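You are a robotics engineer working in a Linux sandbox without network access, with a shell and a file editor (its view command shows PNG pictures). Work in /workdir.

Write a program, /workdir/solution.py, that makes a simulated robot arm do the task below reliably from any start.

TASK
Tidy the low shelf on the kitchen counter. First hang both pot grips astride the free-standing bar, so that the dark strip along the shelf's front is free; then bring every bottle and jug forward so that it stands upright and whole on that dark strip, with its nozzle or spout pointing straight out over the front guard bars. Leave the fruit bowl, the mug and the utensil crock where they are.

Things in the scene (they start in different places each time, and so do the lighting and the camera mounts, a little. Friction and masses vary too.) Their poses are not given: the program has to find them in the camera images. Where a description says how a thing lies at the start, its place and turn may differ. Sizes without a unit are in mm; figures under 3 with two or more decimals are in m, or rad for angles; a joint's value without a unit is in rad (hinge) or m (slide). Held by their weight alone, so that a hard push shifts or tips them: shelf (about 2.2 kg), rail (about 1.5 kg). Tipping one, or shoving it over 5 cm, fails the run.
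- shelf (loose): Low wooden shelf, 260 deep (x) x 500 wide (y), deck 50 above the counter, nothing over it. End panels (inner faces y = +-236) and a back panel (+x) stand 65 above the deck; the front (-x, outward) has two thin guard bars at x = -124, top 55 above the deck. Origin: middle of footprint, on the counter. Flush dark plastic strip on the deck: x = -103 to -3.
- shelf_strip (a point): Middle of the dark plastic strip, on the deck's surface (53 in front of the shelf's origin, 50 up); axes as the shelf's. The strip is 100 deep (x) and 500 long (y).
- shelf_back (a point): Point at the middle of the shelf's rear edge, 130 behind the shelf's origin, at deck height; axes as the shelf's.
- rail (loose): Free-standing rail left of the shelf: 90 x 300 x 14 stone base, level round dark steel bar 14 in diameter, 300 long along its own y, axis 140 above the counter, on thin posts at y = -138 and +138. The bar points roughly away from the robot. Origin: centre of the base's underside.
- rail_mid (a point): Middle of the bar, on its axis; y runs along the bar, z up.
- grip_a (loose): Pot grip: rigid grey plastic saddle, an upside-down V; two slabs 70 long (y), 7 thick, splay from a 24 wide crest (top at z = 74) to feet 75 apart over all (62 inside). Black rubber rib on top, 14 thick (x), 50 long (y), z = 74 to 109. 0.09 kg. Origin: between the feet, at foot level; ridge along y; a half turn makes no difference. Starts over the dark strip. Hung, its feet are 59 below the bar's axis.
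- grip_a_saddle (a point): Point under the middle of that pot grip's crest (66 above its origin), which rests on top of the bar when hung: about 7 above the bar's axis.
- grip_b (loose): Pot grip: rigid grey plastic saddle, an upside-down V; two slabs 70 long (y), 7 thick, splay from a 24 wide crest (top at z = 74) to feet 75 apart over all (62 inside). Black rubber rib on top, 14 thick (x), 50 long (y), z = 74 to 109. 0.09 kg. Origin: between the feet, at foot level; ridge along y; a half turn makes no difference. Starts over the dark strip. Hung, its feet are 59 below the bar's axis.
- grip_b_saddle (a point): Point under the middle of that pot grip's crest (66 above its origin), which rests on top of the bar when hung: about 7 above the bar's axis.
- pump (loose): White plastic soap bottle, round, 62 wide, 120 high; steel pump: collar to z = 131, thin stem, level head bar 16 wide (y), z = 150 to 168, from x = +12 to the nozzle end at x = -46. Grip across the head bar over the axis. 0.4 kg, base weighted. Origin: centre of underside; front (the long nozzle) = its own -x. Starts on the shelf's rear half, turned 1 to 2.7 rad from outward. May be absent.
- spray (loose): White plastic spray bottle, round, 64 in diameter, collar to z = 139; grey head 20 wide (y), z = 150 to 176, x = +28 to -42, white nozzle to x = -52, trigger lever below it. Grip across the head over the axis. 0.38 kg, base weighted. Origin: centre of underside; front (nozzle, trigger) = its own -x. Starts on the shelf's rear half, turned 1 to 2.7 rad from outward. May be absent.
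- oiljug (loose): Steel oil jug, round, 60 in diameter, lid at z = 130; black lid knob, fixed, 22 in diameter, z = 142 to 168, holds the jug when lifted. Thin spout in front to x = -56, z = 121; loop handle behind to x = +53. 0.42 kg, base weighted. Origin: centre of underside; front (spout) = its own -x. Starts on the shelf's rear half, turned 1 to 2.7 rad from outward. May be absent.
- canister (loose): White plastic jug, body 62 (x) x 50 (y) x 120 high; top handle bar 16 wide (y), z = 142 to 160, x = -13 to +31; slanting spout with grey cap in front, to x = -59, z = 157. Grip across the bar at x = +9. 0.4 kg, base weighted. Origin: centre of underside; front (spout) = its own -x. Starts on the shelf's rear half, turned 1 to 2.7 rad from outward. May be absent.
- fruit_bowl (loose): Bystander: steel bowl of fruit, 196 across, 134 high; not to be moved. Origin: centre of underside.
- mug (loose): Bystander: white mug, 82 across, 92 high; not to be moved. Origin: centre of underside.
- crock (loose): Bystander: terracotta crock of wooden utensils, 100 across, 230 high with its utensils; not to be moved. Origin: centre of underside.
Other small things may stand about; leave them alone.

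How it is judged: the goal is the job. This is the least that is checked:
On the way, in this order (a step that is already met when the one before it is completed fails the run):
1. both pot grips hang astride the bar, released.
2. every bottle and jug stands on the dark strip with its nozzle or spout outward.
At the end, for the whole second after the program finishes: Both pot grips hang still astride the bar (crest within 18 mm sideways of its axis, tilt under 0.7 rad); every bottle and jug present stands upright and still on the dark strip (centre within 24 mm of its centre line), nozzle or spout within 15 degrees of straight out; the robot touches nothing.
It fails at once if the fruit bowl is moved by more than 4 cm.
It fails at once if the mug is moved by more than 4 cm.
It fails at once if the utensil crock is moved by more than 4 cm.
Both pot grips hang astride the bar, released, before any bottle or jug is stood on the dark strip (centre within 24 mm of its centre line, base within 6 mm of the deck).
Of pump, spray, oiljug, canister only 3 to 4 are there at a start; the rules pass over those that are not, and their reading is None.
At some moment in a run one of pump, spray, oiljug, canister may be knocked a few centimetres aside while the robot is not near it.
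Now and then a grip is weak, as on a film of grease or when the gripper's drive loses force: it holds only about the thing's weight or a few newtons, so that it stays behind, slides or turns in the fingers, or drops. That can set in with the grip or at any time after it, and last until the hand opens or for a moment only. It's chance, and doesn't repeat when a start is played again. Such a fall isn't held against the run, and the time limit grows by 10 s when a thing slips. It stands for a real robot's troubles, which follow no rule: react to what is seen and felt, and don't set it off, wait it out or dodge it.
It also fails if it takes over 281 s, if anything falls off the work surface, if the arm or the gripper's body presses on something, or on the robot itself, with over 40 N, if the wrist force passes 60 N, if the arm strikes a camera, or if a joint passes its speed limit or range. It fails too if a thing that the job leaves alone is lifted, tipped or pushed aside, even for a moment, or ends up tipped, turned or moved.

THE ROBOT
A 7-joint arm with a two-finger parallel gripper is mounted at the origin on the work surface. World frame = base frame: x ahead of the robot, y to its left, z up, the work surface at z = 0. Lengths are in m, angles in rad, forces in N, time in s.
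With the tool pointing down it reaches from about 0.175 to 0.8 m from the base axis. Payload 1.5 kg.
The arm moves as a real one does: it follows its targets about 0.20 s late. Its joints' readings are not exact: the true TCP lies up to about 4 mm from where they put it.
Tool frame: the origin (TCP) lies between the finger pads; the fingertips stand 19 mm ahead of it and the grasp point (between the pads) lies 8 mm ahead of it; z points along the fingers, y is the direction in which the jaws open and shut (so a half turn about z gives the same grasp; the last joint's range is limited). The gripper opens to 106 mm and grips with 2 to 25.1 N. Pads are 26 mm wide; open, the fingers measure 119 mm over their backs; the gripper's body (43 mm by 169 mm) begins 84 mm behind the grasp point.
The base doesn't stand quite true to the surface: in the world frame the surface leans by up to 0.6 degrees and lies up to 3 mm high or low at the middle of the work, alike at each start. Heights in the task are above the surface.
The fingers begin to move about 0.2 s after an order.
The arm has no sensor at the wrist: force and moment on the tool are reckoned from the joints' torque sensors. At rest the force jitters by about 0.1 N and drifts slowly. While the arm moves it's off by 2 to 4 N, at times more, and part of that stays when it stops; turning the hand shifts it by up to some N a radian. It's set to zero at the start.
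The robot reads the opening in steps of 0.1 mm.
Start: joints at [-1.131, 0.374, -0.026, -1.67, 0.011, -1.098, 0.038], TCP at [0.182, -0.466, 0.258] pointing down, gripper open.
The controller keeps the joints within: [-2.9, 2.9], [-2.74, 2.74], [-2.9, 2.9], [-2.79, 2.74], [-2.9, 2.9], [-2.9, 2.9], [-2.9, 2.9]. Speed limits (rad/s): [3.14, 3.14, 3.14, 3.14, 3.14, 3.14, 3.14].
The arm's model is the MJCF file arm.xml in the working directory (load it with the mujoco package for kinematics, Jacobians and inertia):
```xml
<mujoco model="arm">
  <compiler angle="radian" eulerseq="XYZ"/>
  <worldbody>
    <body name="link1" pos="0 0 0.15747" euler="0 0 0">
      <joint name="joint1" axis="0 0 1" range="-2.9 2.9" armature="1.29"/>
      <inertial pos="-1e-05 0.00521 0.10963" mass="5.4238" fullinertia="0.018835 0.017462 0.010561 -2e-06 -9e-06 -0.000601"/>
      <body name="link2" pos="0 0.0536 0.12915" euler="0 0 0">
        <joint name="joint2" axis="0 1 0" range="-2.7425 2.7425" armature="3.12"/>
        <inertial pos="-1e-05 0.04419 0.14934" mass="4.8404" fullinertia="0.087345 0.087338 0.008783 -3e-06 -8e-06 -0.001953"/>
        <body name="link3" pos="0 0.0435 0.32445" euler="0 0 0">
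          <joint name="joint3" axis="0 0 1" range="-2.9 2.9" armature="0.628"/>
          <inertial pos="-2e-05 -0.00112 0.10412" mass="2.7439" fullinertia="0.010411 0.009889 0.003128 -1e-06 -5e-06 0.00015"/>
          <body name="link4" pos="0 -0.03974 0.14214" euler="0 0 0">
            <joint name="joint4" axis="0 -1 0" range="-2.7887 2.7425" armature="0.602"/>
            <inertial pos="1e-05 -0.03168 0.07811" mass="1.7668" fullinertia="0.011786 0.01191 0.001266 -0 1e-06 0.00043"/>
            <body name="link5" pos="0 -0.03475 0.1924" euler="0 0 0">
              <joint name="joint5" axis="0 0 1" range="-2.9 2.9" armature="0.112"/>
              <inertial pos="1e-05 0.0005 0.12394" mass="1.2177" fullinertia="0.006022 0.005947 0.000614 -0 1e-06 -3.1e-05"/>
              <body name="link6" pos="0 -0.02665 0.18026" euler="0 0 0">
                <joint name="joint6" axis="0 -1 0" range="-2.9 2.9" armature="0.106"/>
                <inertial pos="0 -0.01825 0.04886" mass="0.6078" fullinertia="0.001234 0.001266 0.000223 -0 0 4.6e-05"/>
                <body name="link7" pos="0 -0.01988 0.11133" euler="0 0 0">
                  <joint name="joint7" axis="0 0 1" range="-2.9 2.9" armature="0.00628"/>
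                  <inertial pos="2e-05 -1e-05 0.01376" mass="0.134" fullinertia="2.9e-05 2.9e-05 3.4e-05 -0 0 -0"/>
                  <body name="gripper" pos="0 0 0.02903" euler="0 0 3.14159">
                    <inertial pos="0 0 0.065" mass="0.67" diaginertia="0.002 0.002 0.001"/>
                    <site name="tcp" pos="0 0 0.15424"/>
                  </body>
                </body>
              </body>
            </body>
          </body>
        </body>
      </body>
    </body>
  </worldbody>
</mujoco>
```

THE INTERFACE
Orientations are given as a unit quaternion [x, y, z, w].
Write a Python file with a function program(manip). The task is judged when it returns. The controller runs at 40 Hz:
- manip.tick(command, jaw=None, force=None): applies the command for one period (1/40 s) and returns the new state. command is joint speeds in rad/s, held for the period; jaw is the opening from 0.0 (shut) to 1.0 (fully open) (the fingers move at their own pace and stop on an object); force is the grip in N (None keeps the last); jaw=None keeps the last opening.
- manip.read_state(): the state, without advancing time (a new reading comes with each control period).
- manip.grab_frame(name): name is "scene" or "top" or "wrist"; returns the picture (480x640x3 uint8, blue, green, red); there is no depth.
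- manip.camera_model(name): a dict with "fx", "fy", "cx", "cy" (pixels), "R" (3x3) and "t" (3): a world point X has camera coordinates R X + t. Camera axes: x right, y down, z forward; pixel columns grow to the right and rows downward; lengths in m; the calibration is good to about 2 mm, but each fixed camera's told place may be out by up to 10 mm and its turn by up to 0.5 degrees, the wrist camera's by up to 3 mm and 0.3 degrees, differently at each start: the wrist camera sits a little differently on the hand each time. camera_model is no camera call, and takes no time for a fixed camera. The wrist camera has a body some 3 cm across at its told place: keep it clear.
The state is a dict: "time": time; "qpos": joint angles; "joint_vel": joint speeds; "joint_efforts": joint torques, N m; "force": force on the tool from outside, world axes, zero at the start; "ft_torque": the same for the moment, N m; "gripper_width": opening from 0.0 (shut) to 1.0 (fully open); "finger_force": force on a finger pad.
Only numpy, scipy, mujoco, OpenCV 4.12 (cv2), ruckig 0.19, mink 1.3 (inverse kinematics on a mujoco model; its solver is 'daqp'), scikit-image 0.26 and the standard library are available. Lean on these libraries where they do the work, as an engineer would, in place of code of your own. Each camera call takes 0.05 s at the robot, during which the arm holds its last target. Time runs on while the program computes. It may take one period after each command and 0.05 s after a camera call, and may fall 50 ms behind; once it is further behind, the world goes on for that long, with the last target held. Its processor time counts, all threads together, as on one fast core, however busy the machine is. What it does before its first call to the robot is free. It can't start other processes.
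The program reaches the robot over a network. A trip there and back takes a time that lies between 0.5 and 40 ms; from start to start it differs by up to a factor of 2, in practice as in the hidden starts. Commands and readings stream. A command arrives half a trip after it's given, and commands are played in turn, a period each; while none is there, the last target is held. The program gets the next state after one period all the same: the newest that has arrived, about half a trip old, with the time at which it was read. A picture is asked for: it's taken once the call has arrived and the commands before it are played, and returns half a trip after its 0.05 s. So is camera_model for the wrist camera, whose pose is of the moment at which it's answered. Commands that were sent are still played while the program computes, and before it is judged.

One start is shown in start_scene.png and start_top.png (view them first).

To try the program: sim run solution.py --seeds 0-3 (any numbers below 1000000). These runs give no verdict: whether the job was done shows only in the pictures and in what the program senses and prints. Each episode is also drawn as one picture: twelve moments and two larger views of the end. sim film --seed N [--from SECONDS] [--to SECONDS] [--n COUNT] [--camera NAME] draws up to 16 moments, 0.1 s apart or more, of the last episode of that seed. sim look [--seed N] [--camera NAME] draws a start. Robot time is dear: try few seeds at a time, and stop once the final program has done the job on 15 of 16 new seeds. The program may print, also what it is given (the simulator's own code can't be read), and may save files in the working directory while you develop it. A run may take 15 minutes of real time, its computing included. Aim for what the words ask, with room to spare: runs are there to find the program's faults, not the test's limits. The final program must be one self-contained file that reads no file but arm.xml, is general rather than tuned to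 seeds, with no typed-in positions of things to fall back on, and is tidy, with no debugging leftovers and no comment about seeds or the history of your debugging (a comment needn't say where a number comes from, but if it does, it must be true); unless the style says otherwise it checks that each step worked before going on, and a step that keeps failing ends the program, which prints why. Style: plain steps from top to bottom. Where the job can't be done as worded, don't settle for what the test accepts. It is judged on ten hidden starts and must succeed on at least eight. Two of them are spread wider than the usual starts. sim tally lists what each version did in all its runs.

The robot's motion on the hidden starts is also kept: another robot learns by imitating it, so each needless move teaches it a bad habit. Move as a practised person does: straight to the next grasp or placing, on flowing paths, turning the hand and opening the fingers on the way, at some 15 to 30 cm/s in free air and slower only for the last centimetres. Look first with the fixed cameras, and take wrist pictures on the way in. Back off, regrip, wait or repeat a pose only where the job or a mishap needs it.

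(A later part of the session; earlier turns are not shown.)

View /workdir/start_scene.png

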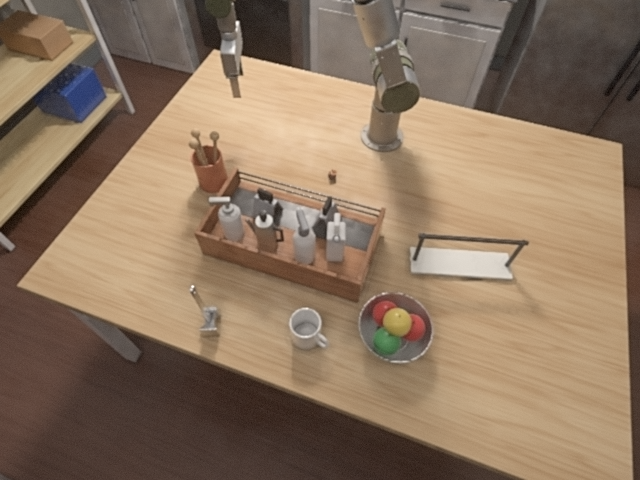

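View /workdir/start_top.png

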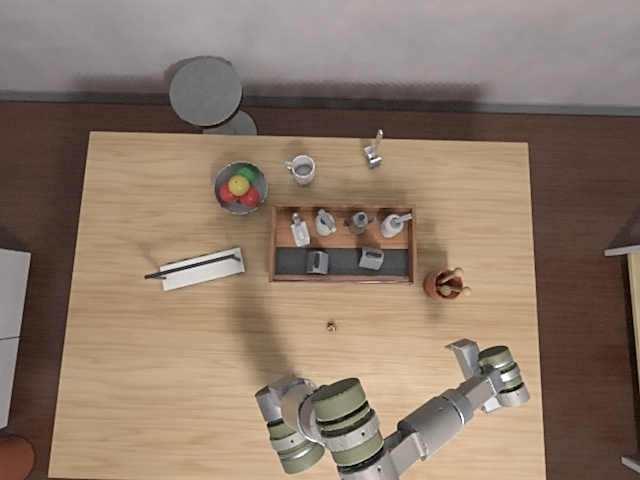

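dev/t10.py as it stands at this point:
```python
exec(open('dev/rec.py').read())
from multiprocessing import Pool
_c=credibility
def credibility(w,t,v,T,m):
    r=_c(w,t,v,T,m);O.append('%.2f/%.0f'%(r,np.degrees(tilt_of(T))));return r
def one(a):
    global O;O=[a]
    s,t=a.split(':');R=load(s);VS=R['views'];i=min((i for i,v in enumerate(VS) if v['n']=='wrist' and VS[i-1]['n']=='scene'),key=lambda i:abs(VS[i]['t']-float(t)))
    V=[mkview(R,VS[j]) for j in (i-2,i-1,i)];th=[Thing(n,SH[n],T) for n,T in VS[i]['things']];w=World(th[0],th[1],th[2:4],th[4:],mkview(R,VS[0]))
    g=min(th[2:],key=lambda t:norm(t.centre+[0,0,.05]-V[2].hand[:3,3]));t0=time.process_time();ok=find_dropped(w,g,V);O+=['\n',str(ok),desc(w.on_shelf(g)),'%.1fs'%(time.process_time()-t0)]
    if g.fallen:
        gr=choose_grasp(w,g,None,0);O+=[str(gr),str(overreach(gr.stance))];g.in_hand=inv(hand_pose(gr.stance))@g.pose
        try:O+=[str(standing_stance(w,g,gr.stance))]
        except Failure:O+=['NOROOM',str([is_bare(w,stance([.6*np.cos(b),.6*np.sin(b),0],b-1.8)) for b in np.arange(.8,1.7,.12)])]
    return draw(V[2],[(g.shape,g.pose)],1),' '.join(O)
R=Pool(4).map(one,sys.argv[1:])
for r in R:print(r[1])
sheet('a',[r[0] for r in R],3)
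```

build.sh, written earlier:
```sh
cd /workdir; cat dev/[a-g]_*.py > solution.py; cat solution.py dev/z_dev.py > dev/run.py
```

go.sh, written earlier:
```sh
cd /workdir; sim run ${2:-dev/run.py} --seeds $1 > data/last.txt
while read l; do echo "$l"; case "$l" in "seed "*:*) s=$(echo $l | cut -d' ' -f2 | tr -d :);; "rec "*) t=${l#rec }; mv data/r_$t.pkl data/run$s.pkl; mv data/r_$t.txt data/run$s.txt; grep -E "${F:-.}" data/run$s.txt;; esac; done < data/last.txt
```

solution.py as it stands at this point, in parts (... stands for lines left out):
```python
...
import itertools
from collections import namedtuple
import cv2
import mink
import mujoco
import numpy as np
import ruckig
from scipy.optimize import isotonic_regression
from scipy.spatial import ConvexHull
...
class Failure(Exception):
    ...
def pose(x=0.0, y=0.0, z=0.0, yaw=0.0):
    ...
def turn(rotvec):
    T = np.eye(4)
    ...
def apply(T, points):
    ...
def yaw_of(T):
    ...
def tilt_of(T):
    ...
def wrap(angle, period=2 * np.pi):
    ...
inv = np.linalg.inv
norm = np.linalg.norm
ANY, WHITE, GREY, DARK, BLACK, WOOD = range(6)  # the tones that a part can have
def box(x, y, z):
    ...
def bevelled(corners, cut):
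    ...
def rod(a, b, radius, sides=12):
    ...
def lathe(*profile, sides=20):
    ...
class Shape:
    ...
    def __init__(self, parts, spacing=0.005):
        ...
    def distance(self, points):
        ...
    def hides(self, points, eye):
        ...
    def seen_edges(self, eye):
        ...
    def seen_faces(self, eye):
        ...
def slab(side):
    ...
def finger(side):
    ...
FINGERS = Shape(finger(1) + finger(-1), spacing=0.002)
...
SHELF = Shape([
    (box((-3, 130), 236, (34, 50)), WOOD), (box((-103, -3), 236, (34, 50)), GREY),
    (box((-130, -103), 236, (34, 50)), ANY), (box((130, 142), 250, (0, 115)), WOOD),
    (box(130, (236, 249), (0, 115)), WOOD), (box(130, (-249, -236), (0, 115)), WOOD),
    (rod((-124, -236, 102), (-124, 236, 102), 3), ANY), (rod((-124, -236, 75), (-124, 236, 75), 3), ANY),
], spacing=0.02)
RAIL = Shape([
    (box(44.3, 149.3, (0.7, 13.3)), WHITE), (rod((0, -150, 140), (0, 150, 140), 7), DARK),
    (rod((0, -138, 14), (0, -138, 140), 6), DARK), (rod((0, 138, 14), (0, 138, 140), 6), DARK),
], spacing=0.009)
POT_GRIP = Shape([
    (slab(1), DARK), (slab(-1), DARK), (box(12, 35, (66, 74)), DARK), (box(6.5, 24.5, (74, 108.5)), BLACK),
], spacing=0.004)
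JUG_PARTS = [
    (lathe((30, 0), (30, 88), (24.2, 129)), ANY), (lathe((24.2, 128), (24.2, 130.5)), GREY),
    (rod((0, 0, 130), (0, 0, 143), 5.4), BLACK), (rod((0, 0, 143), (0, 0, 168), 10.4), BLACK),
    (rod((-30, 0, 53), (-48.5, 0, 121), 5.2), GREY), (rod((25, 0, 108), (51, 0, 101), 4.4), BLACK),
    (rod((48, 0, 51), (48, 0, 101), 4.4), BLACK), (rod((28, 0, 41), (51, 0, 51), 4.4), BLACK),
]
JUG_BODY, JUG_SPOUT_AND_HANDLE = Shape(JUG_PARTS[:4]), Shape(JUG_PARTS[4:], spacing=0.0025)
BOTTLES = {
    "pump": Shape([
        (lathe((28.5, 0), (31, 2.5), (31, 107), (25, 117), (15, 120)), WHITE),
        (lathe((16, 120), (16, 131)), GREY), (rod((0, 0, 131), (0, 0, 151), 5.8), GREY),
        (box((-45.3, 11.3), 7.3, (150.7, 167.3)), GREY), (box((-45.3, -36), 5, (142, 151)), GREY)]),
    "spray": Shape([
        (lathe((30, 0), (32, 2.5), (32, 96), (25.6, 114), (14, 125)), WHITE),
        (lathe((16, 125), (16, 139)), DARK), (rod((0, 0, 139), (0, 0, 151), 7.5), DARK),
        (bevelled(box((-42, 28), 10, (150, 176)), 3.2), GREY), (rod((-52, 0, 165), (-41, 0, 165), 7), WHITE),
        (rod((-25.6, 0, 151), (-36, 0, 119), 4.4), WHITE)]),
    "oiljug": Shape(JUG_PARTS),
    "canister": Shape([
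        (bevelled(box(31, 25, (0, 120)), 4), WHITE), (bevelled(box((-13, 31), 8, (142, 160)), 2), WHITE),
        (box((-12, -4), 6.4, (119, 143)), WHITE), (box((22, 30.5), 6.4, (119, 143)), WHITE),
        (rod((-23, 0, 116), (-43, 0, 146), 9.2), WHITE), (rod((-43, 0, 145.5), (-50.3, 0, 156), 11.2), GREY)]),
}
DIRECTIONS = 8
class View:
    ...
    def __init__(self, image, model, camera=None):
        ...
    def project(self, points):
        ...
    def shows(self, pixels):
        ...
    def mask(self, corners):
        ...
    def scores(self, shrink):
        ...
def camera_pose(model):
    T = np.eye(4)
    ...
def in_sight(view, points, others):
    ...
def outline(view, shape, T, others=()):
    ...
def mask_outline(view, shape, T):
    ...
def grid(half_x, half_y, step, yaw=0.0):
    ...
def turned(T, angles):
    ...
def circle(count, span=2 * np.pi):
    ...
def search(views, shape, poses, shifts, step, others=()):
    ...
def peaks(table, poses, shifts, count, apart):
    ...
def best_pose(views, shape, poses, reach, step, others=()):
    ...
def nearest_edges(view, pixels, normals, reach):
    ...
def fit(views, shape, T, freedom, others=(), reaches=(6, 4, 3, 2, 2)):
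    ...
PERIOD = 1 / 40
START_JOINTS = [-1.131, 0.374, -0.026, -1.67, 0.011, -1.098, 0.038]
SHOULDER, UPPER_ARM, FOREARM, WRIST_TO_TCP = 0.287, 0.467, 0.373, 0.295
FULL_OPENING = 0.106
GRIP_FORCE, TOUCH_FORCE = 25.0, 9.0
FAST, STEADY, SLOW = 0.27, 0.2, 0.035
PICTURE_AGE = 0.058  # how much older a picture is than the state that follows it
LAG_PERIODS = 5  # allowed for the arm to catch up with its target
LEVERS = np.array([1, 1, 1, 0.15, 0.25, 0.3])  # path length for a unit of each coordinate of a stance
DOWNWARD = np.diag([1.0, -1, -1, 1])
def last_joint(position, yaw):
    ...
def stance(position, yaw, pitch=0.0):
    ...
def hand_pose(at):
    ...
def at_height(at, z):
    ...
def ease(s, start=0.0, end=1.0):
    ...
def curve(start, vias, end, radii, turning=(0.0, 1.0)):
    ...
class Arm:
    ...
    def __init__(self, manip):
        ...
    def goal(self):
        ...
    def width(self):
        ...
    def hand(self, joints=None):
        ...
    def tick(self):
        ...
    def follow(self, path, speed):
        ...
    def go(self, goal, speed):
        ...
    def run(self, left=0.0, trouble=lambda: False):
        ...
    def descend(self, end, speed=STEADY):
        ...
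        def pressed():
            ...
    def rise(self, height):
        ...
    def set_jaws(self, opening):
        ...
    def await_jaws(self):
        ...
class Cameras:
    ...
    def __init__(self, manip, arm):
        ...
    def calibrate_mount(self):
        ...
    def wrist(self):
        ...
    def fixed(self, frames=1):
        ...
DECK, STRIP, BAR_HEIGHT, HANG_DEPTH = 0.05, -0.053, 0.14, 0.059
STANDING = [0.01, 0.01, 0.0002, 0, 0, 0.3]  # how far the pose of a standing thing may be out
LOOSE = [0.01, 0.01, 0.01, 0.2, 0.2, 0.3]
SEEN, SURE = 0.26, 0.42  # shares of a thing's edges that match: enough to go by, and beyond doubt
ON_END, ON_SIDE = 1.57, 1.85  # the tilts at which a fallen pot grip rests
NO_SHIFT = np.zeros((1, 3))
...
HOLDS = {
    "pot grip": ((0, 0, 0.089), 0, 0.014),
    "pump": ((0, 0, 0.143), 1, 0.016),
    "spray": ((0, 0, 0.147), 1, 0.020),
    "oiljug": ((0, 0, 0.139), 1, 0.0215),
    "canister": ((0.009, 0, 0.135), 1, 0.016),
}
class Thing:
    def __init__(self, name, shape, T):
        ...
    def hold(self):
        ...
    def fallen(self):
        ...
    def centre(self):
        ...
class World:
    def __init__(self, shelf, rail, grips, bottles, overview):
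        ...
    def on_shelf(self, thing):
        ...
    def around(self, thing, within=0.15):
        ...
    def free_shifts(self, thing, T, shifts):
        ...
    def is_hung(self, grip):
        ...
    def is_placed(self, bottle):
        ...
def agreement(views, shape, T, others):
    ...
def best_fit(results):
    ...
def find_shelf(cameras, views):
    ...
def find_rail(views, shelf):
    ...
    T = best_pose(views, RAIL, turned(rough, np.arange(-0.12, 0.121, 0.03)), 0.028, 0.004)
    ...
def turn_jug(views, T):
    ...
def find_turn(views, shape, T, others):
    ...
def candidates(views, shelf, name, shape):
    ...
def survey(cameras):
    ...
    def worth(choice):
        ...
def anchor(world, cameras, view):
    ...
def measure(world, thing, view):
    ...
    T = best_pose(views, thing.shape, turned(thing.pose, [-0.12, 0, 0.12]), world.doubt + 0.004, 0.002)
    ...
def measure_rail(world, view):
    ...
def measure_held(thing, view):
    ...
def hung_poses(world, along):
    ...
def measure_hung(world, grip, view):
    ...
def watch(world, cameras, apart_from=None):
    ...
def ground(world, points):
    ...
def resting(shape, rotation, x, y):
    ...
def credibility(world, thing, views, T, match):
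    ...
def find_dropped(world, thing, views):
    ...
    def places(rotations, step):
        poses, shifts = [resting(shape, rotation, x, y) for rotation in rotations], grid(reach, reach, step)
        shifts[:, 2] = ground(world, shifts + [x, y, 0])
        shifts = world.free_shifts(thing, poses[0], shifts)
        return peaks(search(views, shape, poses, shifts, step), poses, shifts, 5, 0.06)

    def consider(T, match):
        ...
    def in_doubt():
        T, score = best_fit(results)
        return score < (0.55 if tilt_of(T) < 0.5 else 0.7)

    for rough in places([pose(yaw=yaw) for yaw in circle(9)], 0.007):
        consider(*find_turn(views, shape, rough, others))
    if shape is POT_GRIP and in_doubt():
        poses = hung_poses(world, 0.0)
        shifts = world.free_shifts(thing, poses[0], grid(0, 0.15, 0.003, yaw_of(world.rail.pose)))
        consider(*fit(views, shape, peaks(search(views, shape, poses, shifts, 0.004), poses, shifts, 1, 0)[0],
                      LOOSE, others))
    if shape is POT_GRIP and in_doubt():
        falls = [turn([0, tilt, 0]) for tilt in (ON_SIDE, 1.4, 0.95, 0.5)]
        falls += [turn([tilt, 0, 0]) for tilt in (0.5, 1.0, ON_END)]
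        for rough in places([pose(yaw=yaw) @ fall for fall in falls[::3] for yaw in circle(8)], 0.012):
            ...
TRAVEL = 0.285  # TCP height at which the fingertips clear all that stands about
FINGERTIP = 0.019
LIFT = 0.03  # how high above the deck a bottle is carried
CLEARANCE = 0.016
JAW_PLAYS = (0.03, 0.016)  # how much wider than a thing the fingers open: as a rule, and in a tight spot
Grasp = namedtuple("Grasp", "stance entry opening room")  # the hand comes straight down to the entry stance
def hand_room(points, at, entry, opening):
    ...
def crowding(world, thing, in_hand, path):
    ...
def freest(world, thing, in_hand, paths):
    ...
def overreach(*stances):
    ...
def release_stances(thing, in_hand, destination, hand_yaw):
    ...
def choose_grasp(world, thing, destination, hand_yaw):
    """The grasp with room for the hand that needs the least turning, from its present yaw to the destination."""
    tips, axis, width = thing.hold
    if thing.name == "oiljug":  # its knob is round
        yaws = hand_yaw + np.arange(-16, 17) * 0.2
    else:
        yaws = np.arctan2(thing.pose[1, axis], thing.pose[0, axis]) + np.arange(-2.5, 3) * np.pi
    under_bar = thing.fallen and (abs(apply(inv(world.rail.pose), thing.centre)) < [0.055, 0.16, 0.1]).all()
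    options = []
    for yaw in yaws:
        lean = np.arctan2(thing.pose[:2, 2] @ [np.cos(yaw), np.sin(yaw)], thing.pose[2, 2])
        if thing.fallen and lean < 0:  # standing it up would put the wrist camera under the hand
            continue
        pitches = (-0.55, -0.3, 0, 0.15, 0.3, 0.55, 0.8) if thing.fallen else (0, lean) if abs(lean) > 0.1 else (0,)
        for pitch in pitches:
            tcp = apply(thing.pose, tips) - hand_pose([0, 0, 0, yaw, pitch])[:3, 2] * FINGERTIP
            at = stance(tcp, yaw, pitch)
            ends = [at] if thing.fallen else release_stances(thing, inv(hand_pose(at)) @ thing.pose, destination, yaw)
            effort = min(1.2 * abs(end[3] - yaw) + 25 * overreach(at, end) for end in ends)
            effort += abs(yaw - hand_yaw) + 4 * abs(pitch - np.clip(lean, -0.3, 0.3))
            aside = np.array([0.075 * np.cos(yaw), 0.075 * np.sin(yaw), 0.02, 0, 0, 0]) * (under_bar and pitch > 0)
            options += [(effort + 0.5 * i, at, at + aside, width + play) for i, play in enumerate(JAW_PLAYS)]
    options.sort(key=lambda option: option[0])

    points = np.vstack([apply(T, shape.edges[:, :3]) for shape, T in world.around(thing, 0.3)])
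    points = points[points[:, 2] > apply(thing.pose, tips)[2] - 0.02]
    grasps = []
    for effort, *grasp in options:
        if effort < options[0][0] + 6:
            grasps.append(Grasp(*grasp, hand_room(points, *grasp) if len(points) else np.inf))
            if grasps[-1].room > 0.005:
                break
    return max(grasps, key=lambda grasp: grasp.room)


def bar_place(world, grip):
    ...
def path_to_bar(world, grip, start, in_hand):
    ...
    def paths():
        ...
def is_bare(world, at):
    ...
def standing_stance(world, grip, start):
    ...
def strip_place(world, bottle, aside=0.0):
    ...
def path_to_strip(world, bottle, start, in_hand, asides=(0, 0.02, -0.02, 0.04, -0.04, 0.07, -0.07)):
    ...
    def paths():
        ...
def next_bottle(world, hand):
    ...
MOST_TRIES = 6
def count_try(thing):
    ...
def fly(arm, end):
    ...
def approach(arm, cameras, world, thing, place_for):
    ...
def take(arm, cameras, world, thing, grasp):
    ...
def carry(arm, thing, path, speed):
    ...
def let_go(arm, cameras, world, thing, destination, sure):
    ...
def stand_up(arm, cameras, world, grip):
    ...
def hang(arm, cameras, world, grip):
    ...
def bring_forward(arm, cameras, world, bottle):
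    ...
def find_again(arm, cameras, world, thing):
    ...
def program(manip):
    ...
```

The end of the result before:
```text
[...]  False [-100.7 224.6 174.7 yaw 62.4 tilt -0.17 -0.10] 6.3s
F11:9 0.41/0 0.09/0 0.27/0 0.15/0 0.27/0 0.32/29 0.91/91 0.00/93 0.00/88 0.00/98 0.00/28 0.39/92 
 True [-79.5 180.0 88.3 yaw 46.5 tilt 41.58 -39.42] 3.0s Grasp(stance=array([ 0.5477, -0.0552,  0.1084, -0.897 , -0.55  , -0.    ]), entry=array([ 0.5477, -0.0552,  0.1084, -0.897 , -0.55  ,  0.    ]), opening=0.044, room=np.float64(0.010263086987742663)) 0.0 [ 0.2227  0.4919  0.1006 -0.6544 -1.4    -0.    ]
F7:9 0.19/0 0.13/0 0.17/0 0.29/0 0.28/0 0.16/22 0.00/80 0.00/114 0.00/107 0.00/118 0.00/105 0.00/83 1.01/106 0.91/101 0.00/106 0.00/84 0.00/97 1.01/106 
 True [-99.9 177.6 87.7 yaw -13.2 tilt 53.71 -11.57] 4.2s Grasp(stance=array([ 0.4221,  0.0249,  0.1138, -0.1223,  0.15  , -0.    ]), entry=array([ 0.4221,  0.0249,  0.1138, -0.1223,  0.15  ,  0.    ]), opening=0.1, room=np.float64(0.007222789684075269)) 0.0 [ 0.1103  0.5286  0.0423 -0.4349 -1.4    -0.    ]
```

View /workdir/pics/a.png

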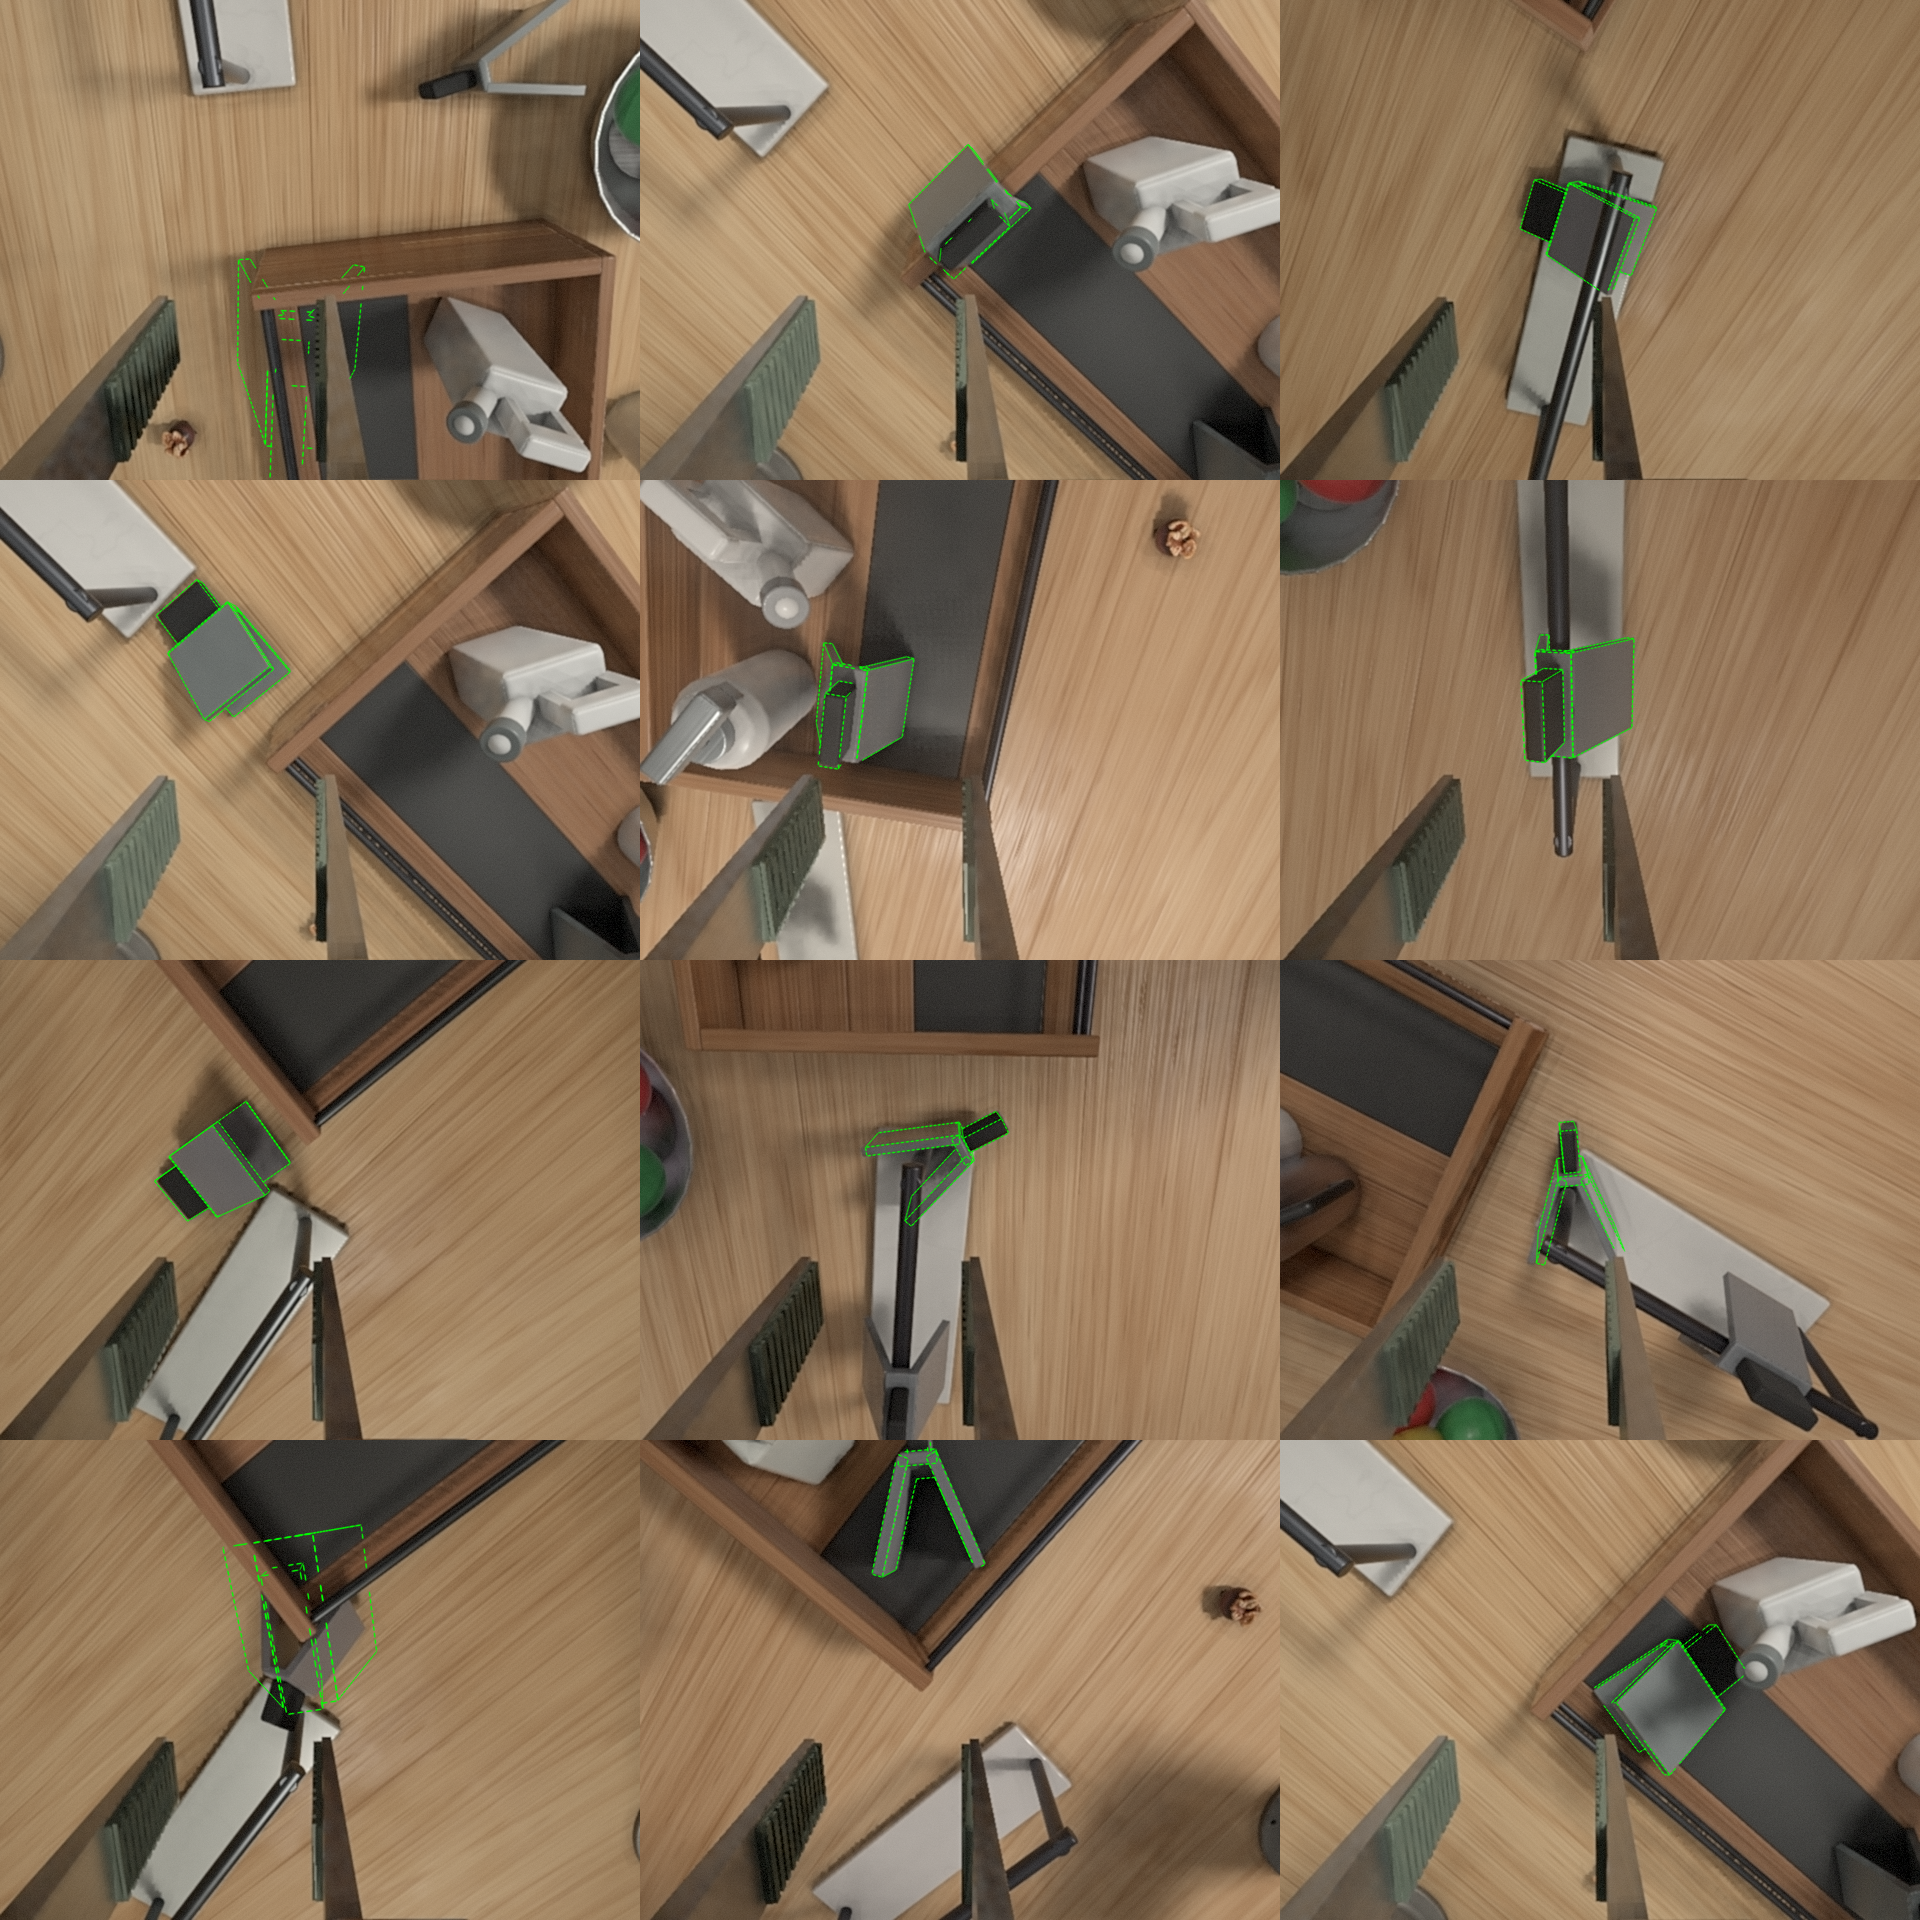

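```bash
cd /workdir; python - <<'E'
exec(open('dev/ed.py').read())
ed('e_world','''        return peaks(search(views, shape, poses, shifts, step), poses, shifts, 5, 0.06)
''','''        table = search(views, shape, poses, shifts, step)
        return peaks(table - 0.6 * np.maximum(table.mean(0), 0), poses, shifts, 5, 0.06)  # bare strip suits any turn
''','for fall in falls[::3] for yaw in circle(8)], 0.012)','for fall in falls[::6] for yaw in circle(18)], 0.01)')
ed('f_plan','under_bar and pitch > 0','under_bar and pitch >= 0')
E
sh dev/build.sh; python dev/t10.py E7:25 E7:9 E10:9.5 D7:9 D9:21 D9:10 D10:9.5 F6:25.5 F6:38.5 F10:9.5 F11:9 F7:9 2:24 4:17.5 5:42| grep -E "True|False" | cut -c1-70;  F='survey|FOUND|MISS|TOUCH|PATH|WATCH|False|END' sh dev/go.sh 20-27 | cut -c1-420
```

```text
 True [129.8 396.4 40.4 yaw -77.5 tilt -56.00 -11.66] 4.8s Grasp(stanc
 True [-64.1 240.9 50.0 yaw -89.6 tilt -0.00 -0.00] 1.6s
 True [-255.9 363.1 46.8 yaw 14.2 tilt 51.98 13.49] 4.8s Grasp(stance=
 True [-122.2 285.1 33.3 yaw 87.0 tilt 4.43 54.84] 4.7s Grasp(stance=a
 True [-12.3 168.3 50.0 yaw 179.8 tilt 0.00 -0.00] 1.6s
 True [0.5 482.3 73.7 yaw 11.3 tilt 14.77 3.48] 2.0s
 True [-111.9 293.6 33.8 yaw 85.3 tilt 4.42 54.99] 3.3s Grasp(stance=a
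 True [19.6 354.3 34.9 yaw -61.5 tilt -50.53 -26.99] 3.9s Grasp(stance
 True [21.9 353.7 40.0 yaw -59.4 tilt -49.56 -28.74] 4.3s Grasp(stance
 False [-100.7 224.6 174.7 yaw 62.4 tilt -0.17 -0.10] 5.8s
 True [-79.5 180.0 88.3 yaw 46.5 tilt 41.57 -39.43] 3.3s Grasp(stance=
 True [-99.9 177.6 87.7 yaw -13.2 tilt 53.71 -11.56] 3.2s Grasp(stance
 True [46.6 180.9 50.0 yaw -19.1 tilt 0.00 -0.00] 2.1s
 True [-37.6 -108.9 50.0 yaw 50.9 tilt -0.00 -0.00] 1.7s
 True [-26.4 -144.0 50.0 yaw 11.9 tilt -0.00 -0.00] 1.2s
seed 20: ran (29.81 s, 12.06 s of it while the program computed)
peaks (forces smoothed over 0.04 s; joint_speed as a share of its limit): {'wrist_N': 1.75, 'joint_speed': 0.37}
printed:
The pot grip is not where it should be; looking for it.
Stopped: the pot grip is not to be found in a state to be picked up.
rec f007b4
3.21 survey 4095ms  [504.6 -42.9 0.0 y0.2 t0.0] rail[-70.3 449.8 -0.3 y18.0 t0.0] pot grip[-50.0 -157.9 50.0 y164.2 t0.0] pot grip[-51.8 129.9 50.0 y-21.6 t0.0] pump[-3.6 -72.4 50.0 y-108.8 t0.0] spray[59.6 -157.4 50.0 y60.2 t0.0] oiljug[64.3 164.0 50.0 y-133.8 t0.0] canister[9.6 28.6 50.0 y6.2 t0.0]
23.10 FOUND False [-55.7 -156.8 74.8 y162.4 t0.2] 7079ms  0.12 0.15
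28.51 FOUND False [-55.7 -156.8 74.8 y162.4 t0.2] 7441ms  0.18 0.17
28.51 END pump[-3.6 -72.4 50.0 y-108.8 t0.0] spray[59.6 -157.4 50.0 y60.2 t0.0] oiljug[64.3 164.0 50.0 y-133.8 t0.0] canister[9.6 28.6 50.0 y6.2 t0.0]
seed 21: stopped at 20.00 s: the program stopped with an error, or used up its computing time (20.0 s, 3.12 s of it while the program computed)
peaks (forces smoothed over 0.04 s; joint_speed as a share of its limit): {'wrist_N': 6.61, 'joint_speed': 0.4}
printed:
Traceback (most recent call last):
File "/workdir/dev/run.py", line 1358, in program
try:_program(manip)
~~~~~~~~^^^^^^^
File "/workdir/dev/run.py", line 1298, in program
while bottle := next_bottle(world, arm.goal):
~~~~~~~~~~~^^^^^^^^^^^^^^^^^
File "/workdir/dev/run.py", line 1132, in next_bottle
start, _, room = choose_grasp(world, bottle, strip_place(world, bottle), hand[3])
^^^^^^^^^^^^^^
ValueError: too many values to unpack (expected 3)
rec 779fc7
2.86 survey 4144ms  [585.2 -81.0 0.0 y-6.7 t0.0] rail[-227.6 367.4 0.8 y-7.6 t0.0] pot grip[-38.0 102.2 50.0 y-40.3 t0.0] pot grip[-53.5 -51.9 50.0 y-147.1 t0.0] pump[43.5 171.1 50.0 y140.8 t0.0] spray[22.8 18.5 50.0 y-178.3 t0.0] oiljug[76.8 -75.0 50.0 y-117.9 t0.0] canister[-4.5 -157.8 50.0 y-165.7 t0.0]
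20.00 END pump[43.5 171.1 50.0 y140.8 t0.0] spray[22.8 18.5 50.0 y-178.3 t0.0] oiljug[76.8 -75.0 50.0 y-117.9 t0.0] canister[-4.5 -157.8 50.0 y-165.7 t0.0]
seed 22: stopped at 20.59 s: the program stopped with an error, or used up its computing time (20.59 s, 3.15 s of it while the program computed)
peaks (forces smoothed over 0.04 s; joint_speed as a share of its limit): {'wrist_N': 2.03, 'joint_speed': 0.47}
printed:
Traceback (most recent call last):
File "/workdir/dev/run.py", line 1358, in program
try:_program(manip)
~~~~~~~~^^^^^^^
File "/workdir/dev/run.py", line 1298, in program
while bottle := next_bottle(world, arm.goal):
~~~~~~~~~~~^^^^^^^^^^^^^^^^^
File "/workdir/dev/run.py", line 1132, in next_bottle
start, _, room = choose_grasp(world, bottle, strip_place(world, bottle), hand[3])
^^^^^^^^^^^^^^
ValueError: too many values to unpack (expected 3)
rec 9dc403
2.88 survey 4388ms  [516.7 -124.7 0.0 y2.2 t0.0] rail[-46.3 455.1 0.6 y10.4 t0.0] pot grip[-34.1 50.7 50.0 y8.5 t0.0] pot grip[-38.7 -90.4 50.0 y92.4 t0.0] pump[70.4 44.8 50.0 y-120.6 t0.0] spray[59.8 -54.6 50.0 y73.1 t0.0] oiljug[39.5 160.7 50.0 y71.2 t0.0] canister[47.1 -162.6 50.0 y-44.5 t0.0]
7.09   PATH pot grip 0.09 0ms []
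20.59 END pump[70.4 44.8 50.0 y-120.6 t0.0] spray[59.8 -54.6 50.0 y73.1 t0.0] oiljug[39.5 160.7 50.0 y71.2 t0.0] canister[47.1 -162.6 50.0 y-44.5 t0.0]
seed 23: stopped at 20.97 s: the program stopped with an error, or used up its computing time (20.97 s, 3.03 s of it while the program computed)
peaks (forces smoothed over 0.04 s; joint_speed as a share of its limit): {'wrist_N': 10.49, 'joint_speed': 0.49}
printed:
Traceback (most recent call last):
File "/workdir/dev/run.py", line 1358, in program
try:_program(manip)
~~~~~~~~^^^^^^^
File "/workdir/dev/run.py", line 1298, in program
while bottle := next_bottle(world, arm.goal):
~~~~~~~~~~~^^^^^^^^^^^^^^^^^
File "/workdir/dev/run.py", line 1132, in next_bottle
start, _, room = choose_grasp(world, bottle, strip_place(world, bottle), hand[3])
^^^^^^^^^^^^^^
ValueError: too many values to unpack (expected 3)
rec 0f7e2d
2.83 survey 4059ms  [476.1 -101.4 0.0 y-6.5 t0.0] rail[-31.1 433.0 2.5 y-4.2 t0.0] pot grip[-59.1 52.5 50.0 y-93.9 t0.0] pot grip[-40.3 -184.3 50.0 y-2.9 t0.0] pump[73.4 -168.7 50.0 y93.5 t0.0] spray[52.8 36.2 50.0 y-83.8 t0.0] oiljug[12.5 -49.2 50.0 y110.8 t0.0] canister[44.5 166.8 50.0 y22.4 t0.0]
20.98 END pump[73.4 -168.7 50.0 y93.5 t0.0] spray[52.8 36.2 50.0 y-83.8 t0.0] oiljug[12.5 -49.2 50.0 y110.8 t0.0] canister[44.5 166.8 50.0 y22.4 t0.0]
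seed 24: stopped at 20.62 s: the program stopped with an error, or used up its computing time (20.62 s, 3.13 s of it while the program computed)
peaks (forces smoothed over 0.04 s; joint_speed as a share of its limit): {'wrist_N': 6.99, 'joint_speed': 0.43}
printed:
Traceback (most recent call last):
File "/workdir/dev/run.py", line 1358, in program
try:_program(manip)
~~~~~~~~^^^^^^^
File "/workdir/dev/run.py", line 1298, in program
while bottle := next_bottle(world, arm.goal):
~~~~~~~~~~~^^^^^^^^^^^^^^^^^
File "/workdir/dev/run.py", line 1132, in next_bottle
start, _, room = choose_grasp(world, bottle, strip_place(world, bottle), hand[3])
^^^^^^^^^^^^^^
ValueError: too many values to unpack (expected 3)
rec 2a5e7f
2.85 survey 3942ms  [494.7 -47.7 0.0 y0.1 t0.0] rail[-8.0 460.7 -1.7 y-15.3 t0.0] pot grip[-44.2 85.2 50.0 y-37.1 t0.0] pot grip[-58.9 -56.2 50.0 y-103.2 t0.0] pump[49.3 -35.2 50.0 y-43.8 t0.0] oiljug[65.5 158.8 50.0 y89.2 t0.0] canister[46.0 -178.7 50.0 y-142.9 t0.0]
20.10   TOUCH [ 1.9 -0.9  7.5] 3.2
20.62 END pump[49.3 -35.2 50.0 y-43.8 t0.0] oiljug[65.5 158.8 50.0 y89.2 t0.0] canister[46.0 -178.7 50.0 y-142.9 t0.0]
seed 25: stopped at 20.65 s: the program stopped with an error, or used up its computing time (20.65 s, 3.38 s of it while the program computed)
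peaks (forces smoothed over 0.04 s; joint_speed as a share of its limit): {'wrist_N': 10.98, 'joint_speed': 0.42}
printed:
Traceback (most recent call last):
File "/workdir/dev/run.py", line 1358, in program
try:_program(manip)
~~~~~~~~^^^^^^^
File "/workdir/dev/run.py", line 1298, in program
while bottle := next_bottle(world, arm.goal):
~~~~~~~~~~~^^^^^^^^^^^^^^^^^
File "/workdir/dev/run.py", line 1132, in next_bottle
start, _, room = choose_grasp(world, bottle, strip_place(world, bottle), hand[3])
^^^^^^^^^^^^^^
ValueError: too many values to unpack (expected 3)
rec 810b21
3.19 survey 4047ms  [574.4 -71.8 0.0 y-2.2 t0.0] rail[-239.1 305.9 -0.1 y12.9 t0.0] pot grip[-52.6 -128.6 50.0 y-12.3 t0.0] pot grip[34.9 41.0 50.0 y-59.7 t0.0] pump[67.0 -57.5 50.0 y-126.6 t0.0] oiljug[18.9 162.8 50.0 y-166.3 t0.0] canister[67.5 -171.2 50.0 y-99.2 t0.0]
11.62   TOUCH [-2.  -1.  10.6] 3.7
20.65 END pump[67.0 -57.5 50.0 y-126.6 t0.0] oiljug[18.9 162.8 50.0 y-166.3 t0.0] canister[67.5 -171.2 50.0 y-99.2 t0.0]
seed 26: stopped at 21.47 s: the program stopped with an error, or used up its computing time (21.47 s, 3.11 s of it while the program computed)
peaks (forces smoothed over 0.04 s; joint_speed as a share of its limit): {'wrist_N': 1.81, 'joint_speed': 0.31}
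printed:
Traceback (most recent call last):
File "/workdir/dev/run.py", line 1358, in program
try:_program(manip)
~~~~~~~~^^^^^^^
File "/workdir/dev/run.py", line 1298, in program
while bottle := next_bottle(world, arm.goal):
~~~~~~~~~~~^^^^^^^^^^^^^^^^^
File "/workdir/dev/run.py", line 1132, in next_bottle
start, _, room = choose_grasp(world, bottle, strip_place(world, bottle), hand[3])
^^^^^^^^^^^^^^
ValueError: too many values to unpack (expected 3)
rec 307283
2.94 survey 4173ms  [548.3 -62.4 0.0 y3.2 t0.0] rail[-105.9 501.1 -1.0 y-15.4 t0.0] pot grip[-37.3 59.3 50.0 y-11.5 t0.0] pot grip[-41.9 -156.8 50.0 y-25.7 t0.0] pump[8.3 148.8 50.0 y154.6 t0.0] spray[71.3 42.4 50.0 y-95.9 t0.0] canister[67.4 -81.8 50.0 y49.6 t0.0]
7.33   WATCH [] [0.33, 0.25, 0.17, 0.11]
21.48 END pump[8.3 148.8 50.0 y154.6 t0.0] spray[71.3 42.4 50.0 y-95.9 t0.0] canister[67.4 -81.8 50.0 y49.6 t0.0]
seed 27: stopped at 20.52 s: the program stopped with an error, or used up its computing time (20.52 s, 3.14 s of it while the program computed)
peaks (forces smoothed over 0.04 s; joint_speed as a share of its limit): {'wrist_N': 4.38, 'joint_speed': 0.36}
printed:
Traceback (most recent call last):
File "/workdir/dev/run.py", line 1358, in program
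try:_program(manip)
~~~~~~~~^^^^^^^
File "/workdir/dev/run.py", line 1298, in program
while bottle := next_bottle(world, arm.goal):
~~~~~~~~~~~^^^^^^^^^^^^^^^^^
File "/workdir/dev/run.py", line 1132, in next_bottle
start, _, room = choose_grasp(world, bottle, strip_place(world, bottle), hand[3])
^^^^^^^^^^^^^^
ValueError: too many values to unpack (expected 3)
rec 6cc286
2.91 survey 4252ms  [577.5 -25.8 0.0 y-2.6 t0.0] rail[-200.1 369.1 0.9 y-8.4 t0.0] pot grip[-40.9 65.4 50.0 y-24.9 t0.0] pot grip[-27.0 -147.9 50.0 y-19.2 t0.0] pump[57.1 164.5 50.0 y-129.6 t0.0] spray[69.3 -164.6 50.0 y-118.2 t0.0] oiljug[59.0 44.1 50.0 y107.2 t0.0] canister[69.3 -77.8 50.0 y-6.9 t0.0]
20.52 END pump[57.1 164.5 50.0 y-129.6 t0.0] spray[69.3 -164.6 50.0 y-118.2 t0.0] oiljug[59.0 44.1 50.0 y107.2 t0.0] canister[69.3 -77.8 50.0 y-6.9 t0.0]
seed 20 drawn, picture: /workdir/pics/film_45_20.png
seed 21 drawn, picture: /workdir/pics/film_45_21.png
seed 22 drawn, picture: /workdir/pics/film_45_22.png
seed 23 drawn, picture: /workdir/pics/film_45_23.png
seed 24 drawn, picture: /workdir/pics/film_45_24.png
seed 25 drawn, picture: /workdir/pics/film_45_25.png
seed 26 drawn, picture: /workdir/pics/film_45_26.png
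seed 27 drawn, picture: /workdir/pics/film_45_27.png
8 run
```

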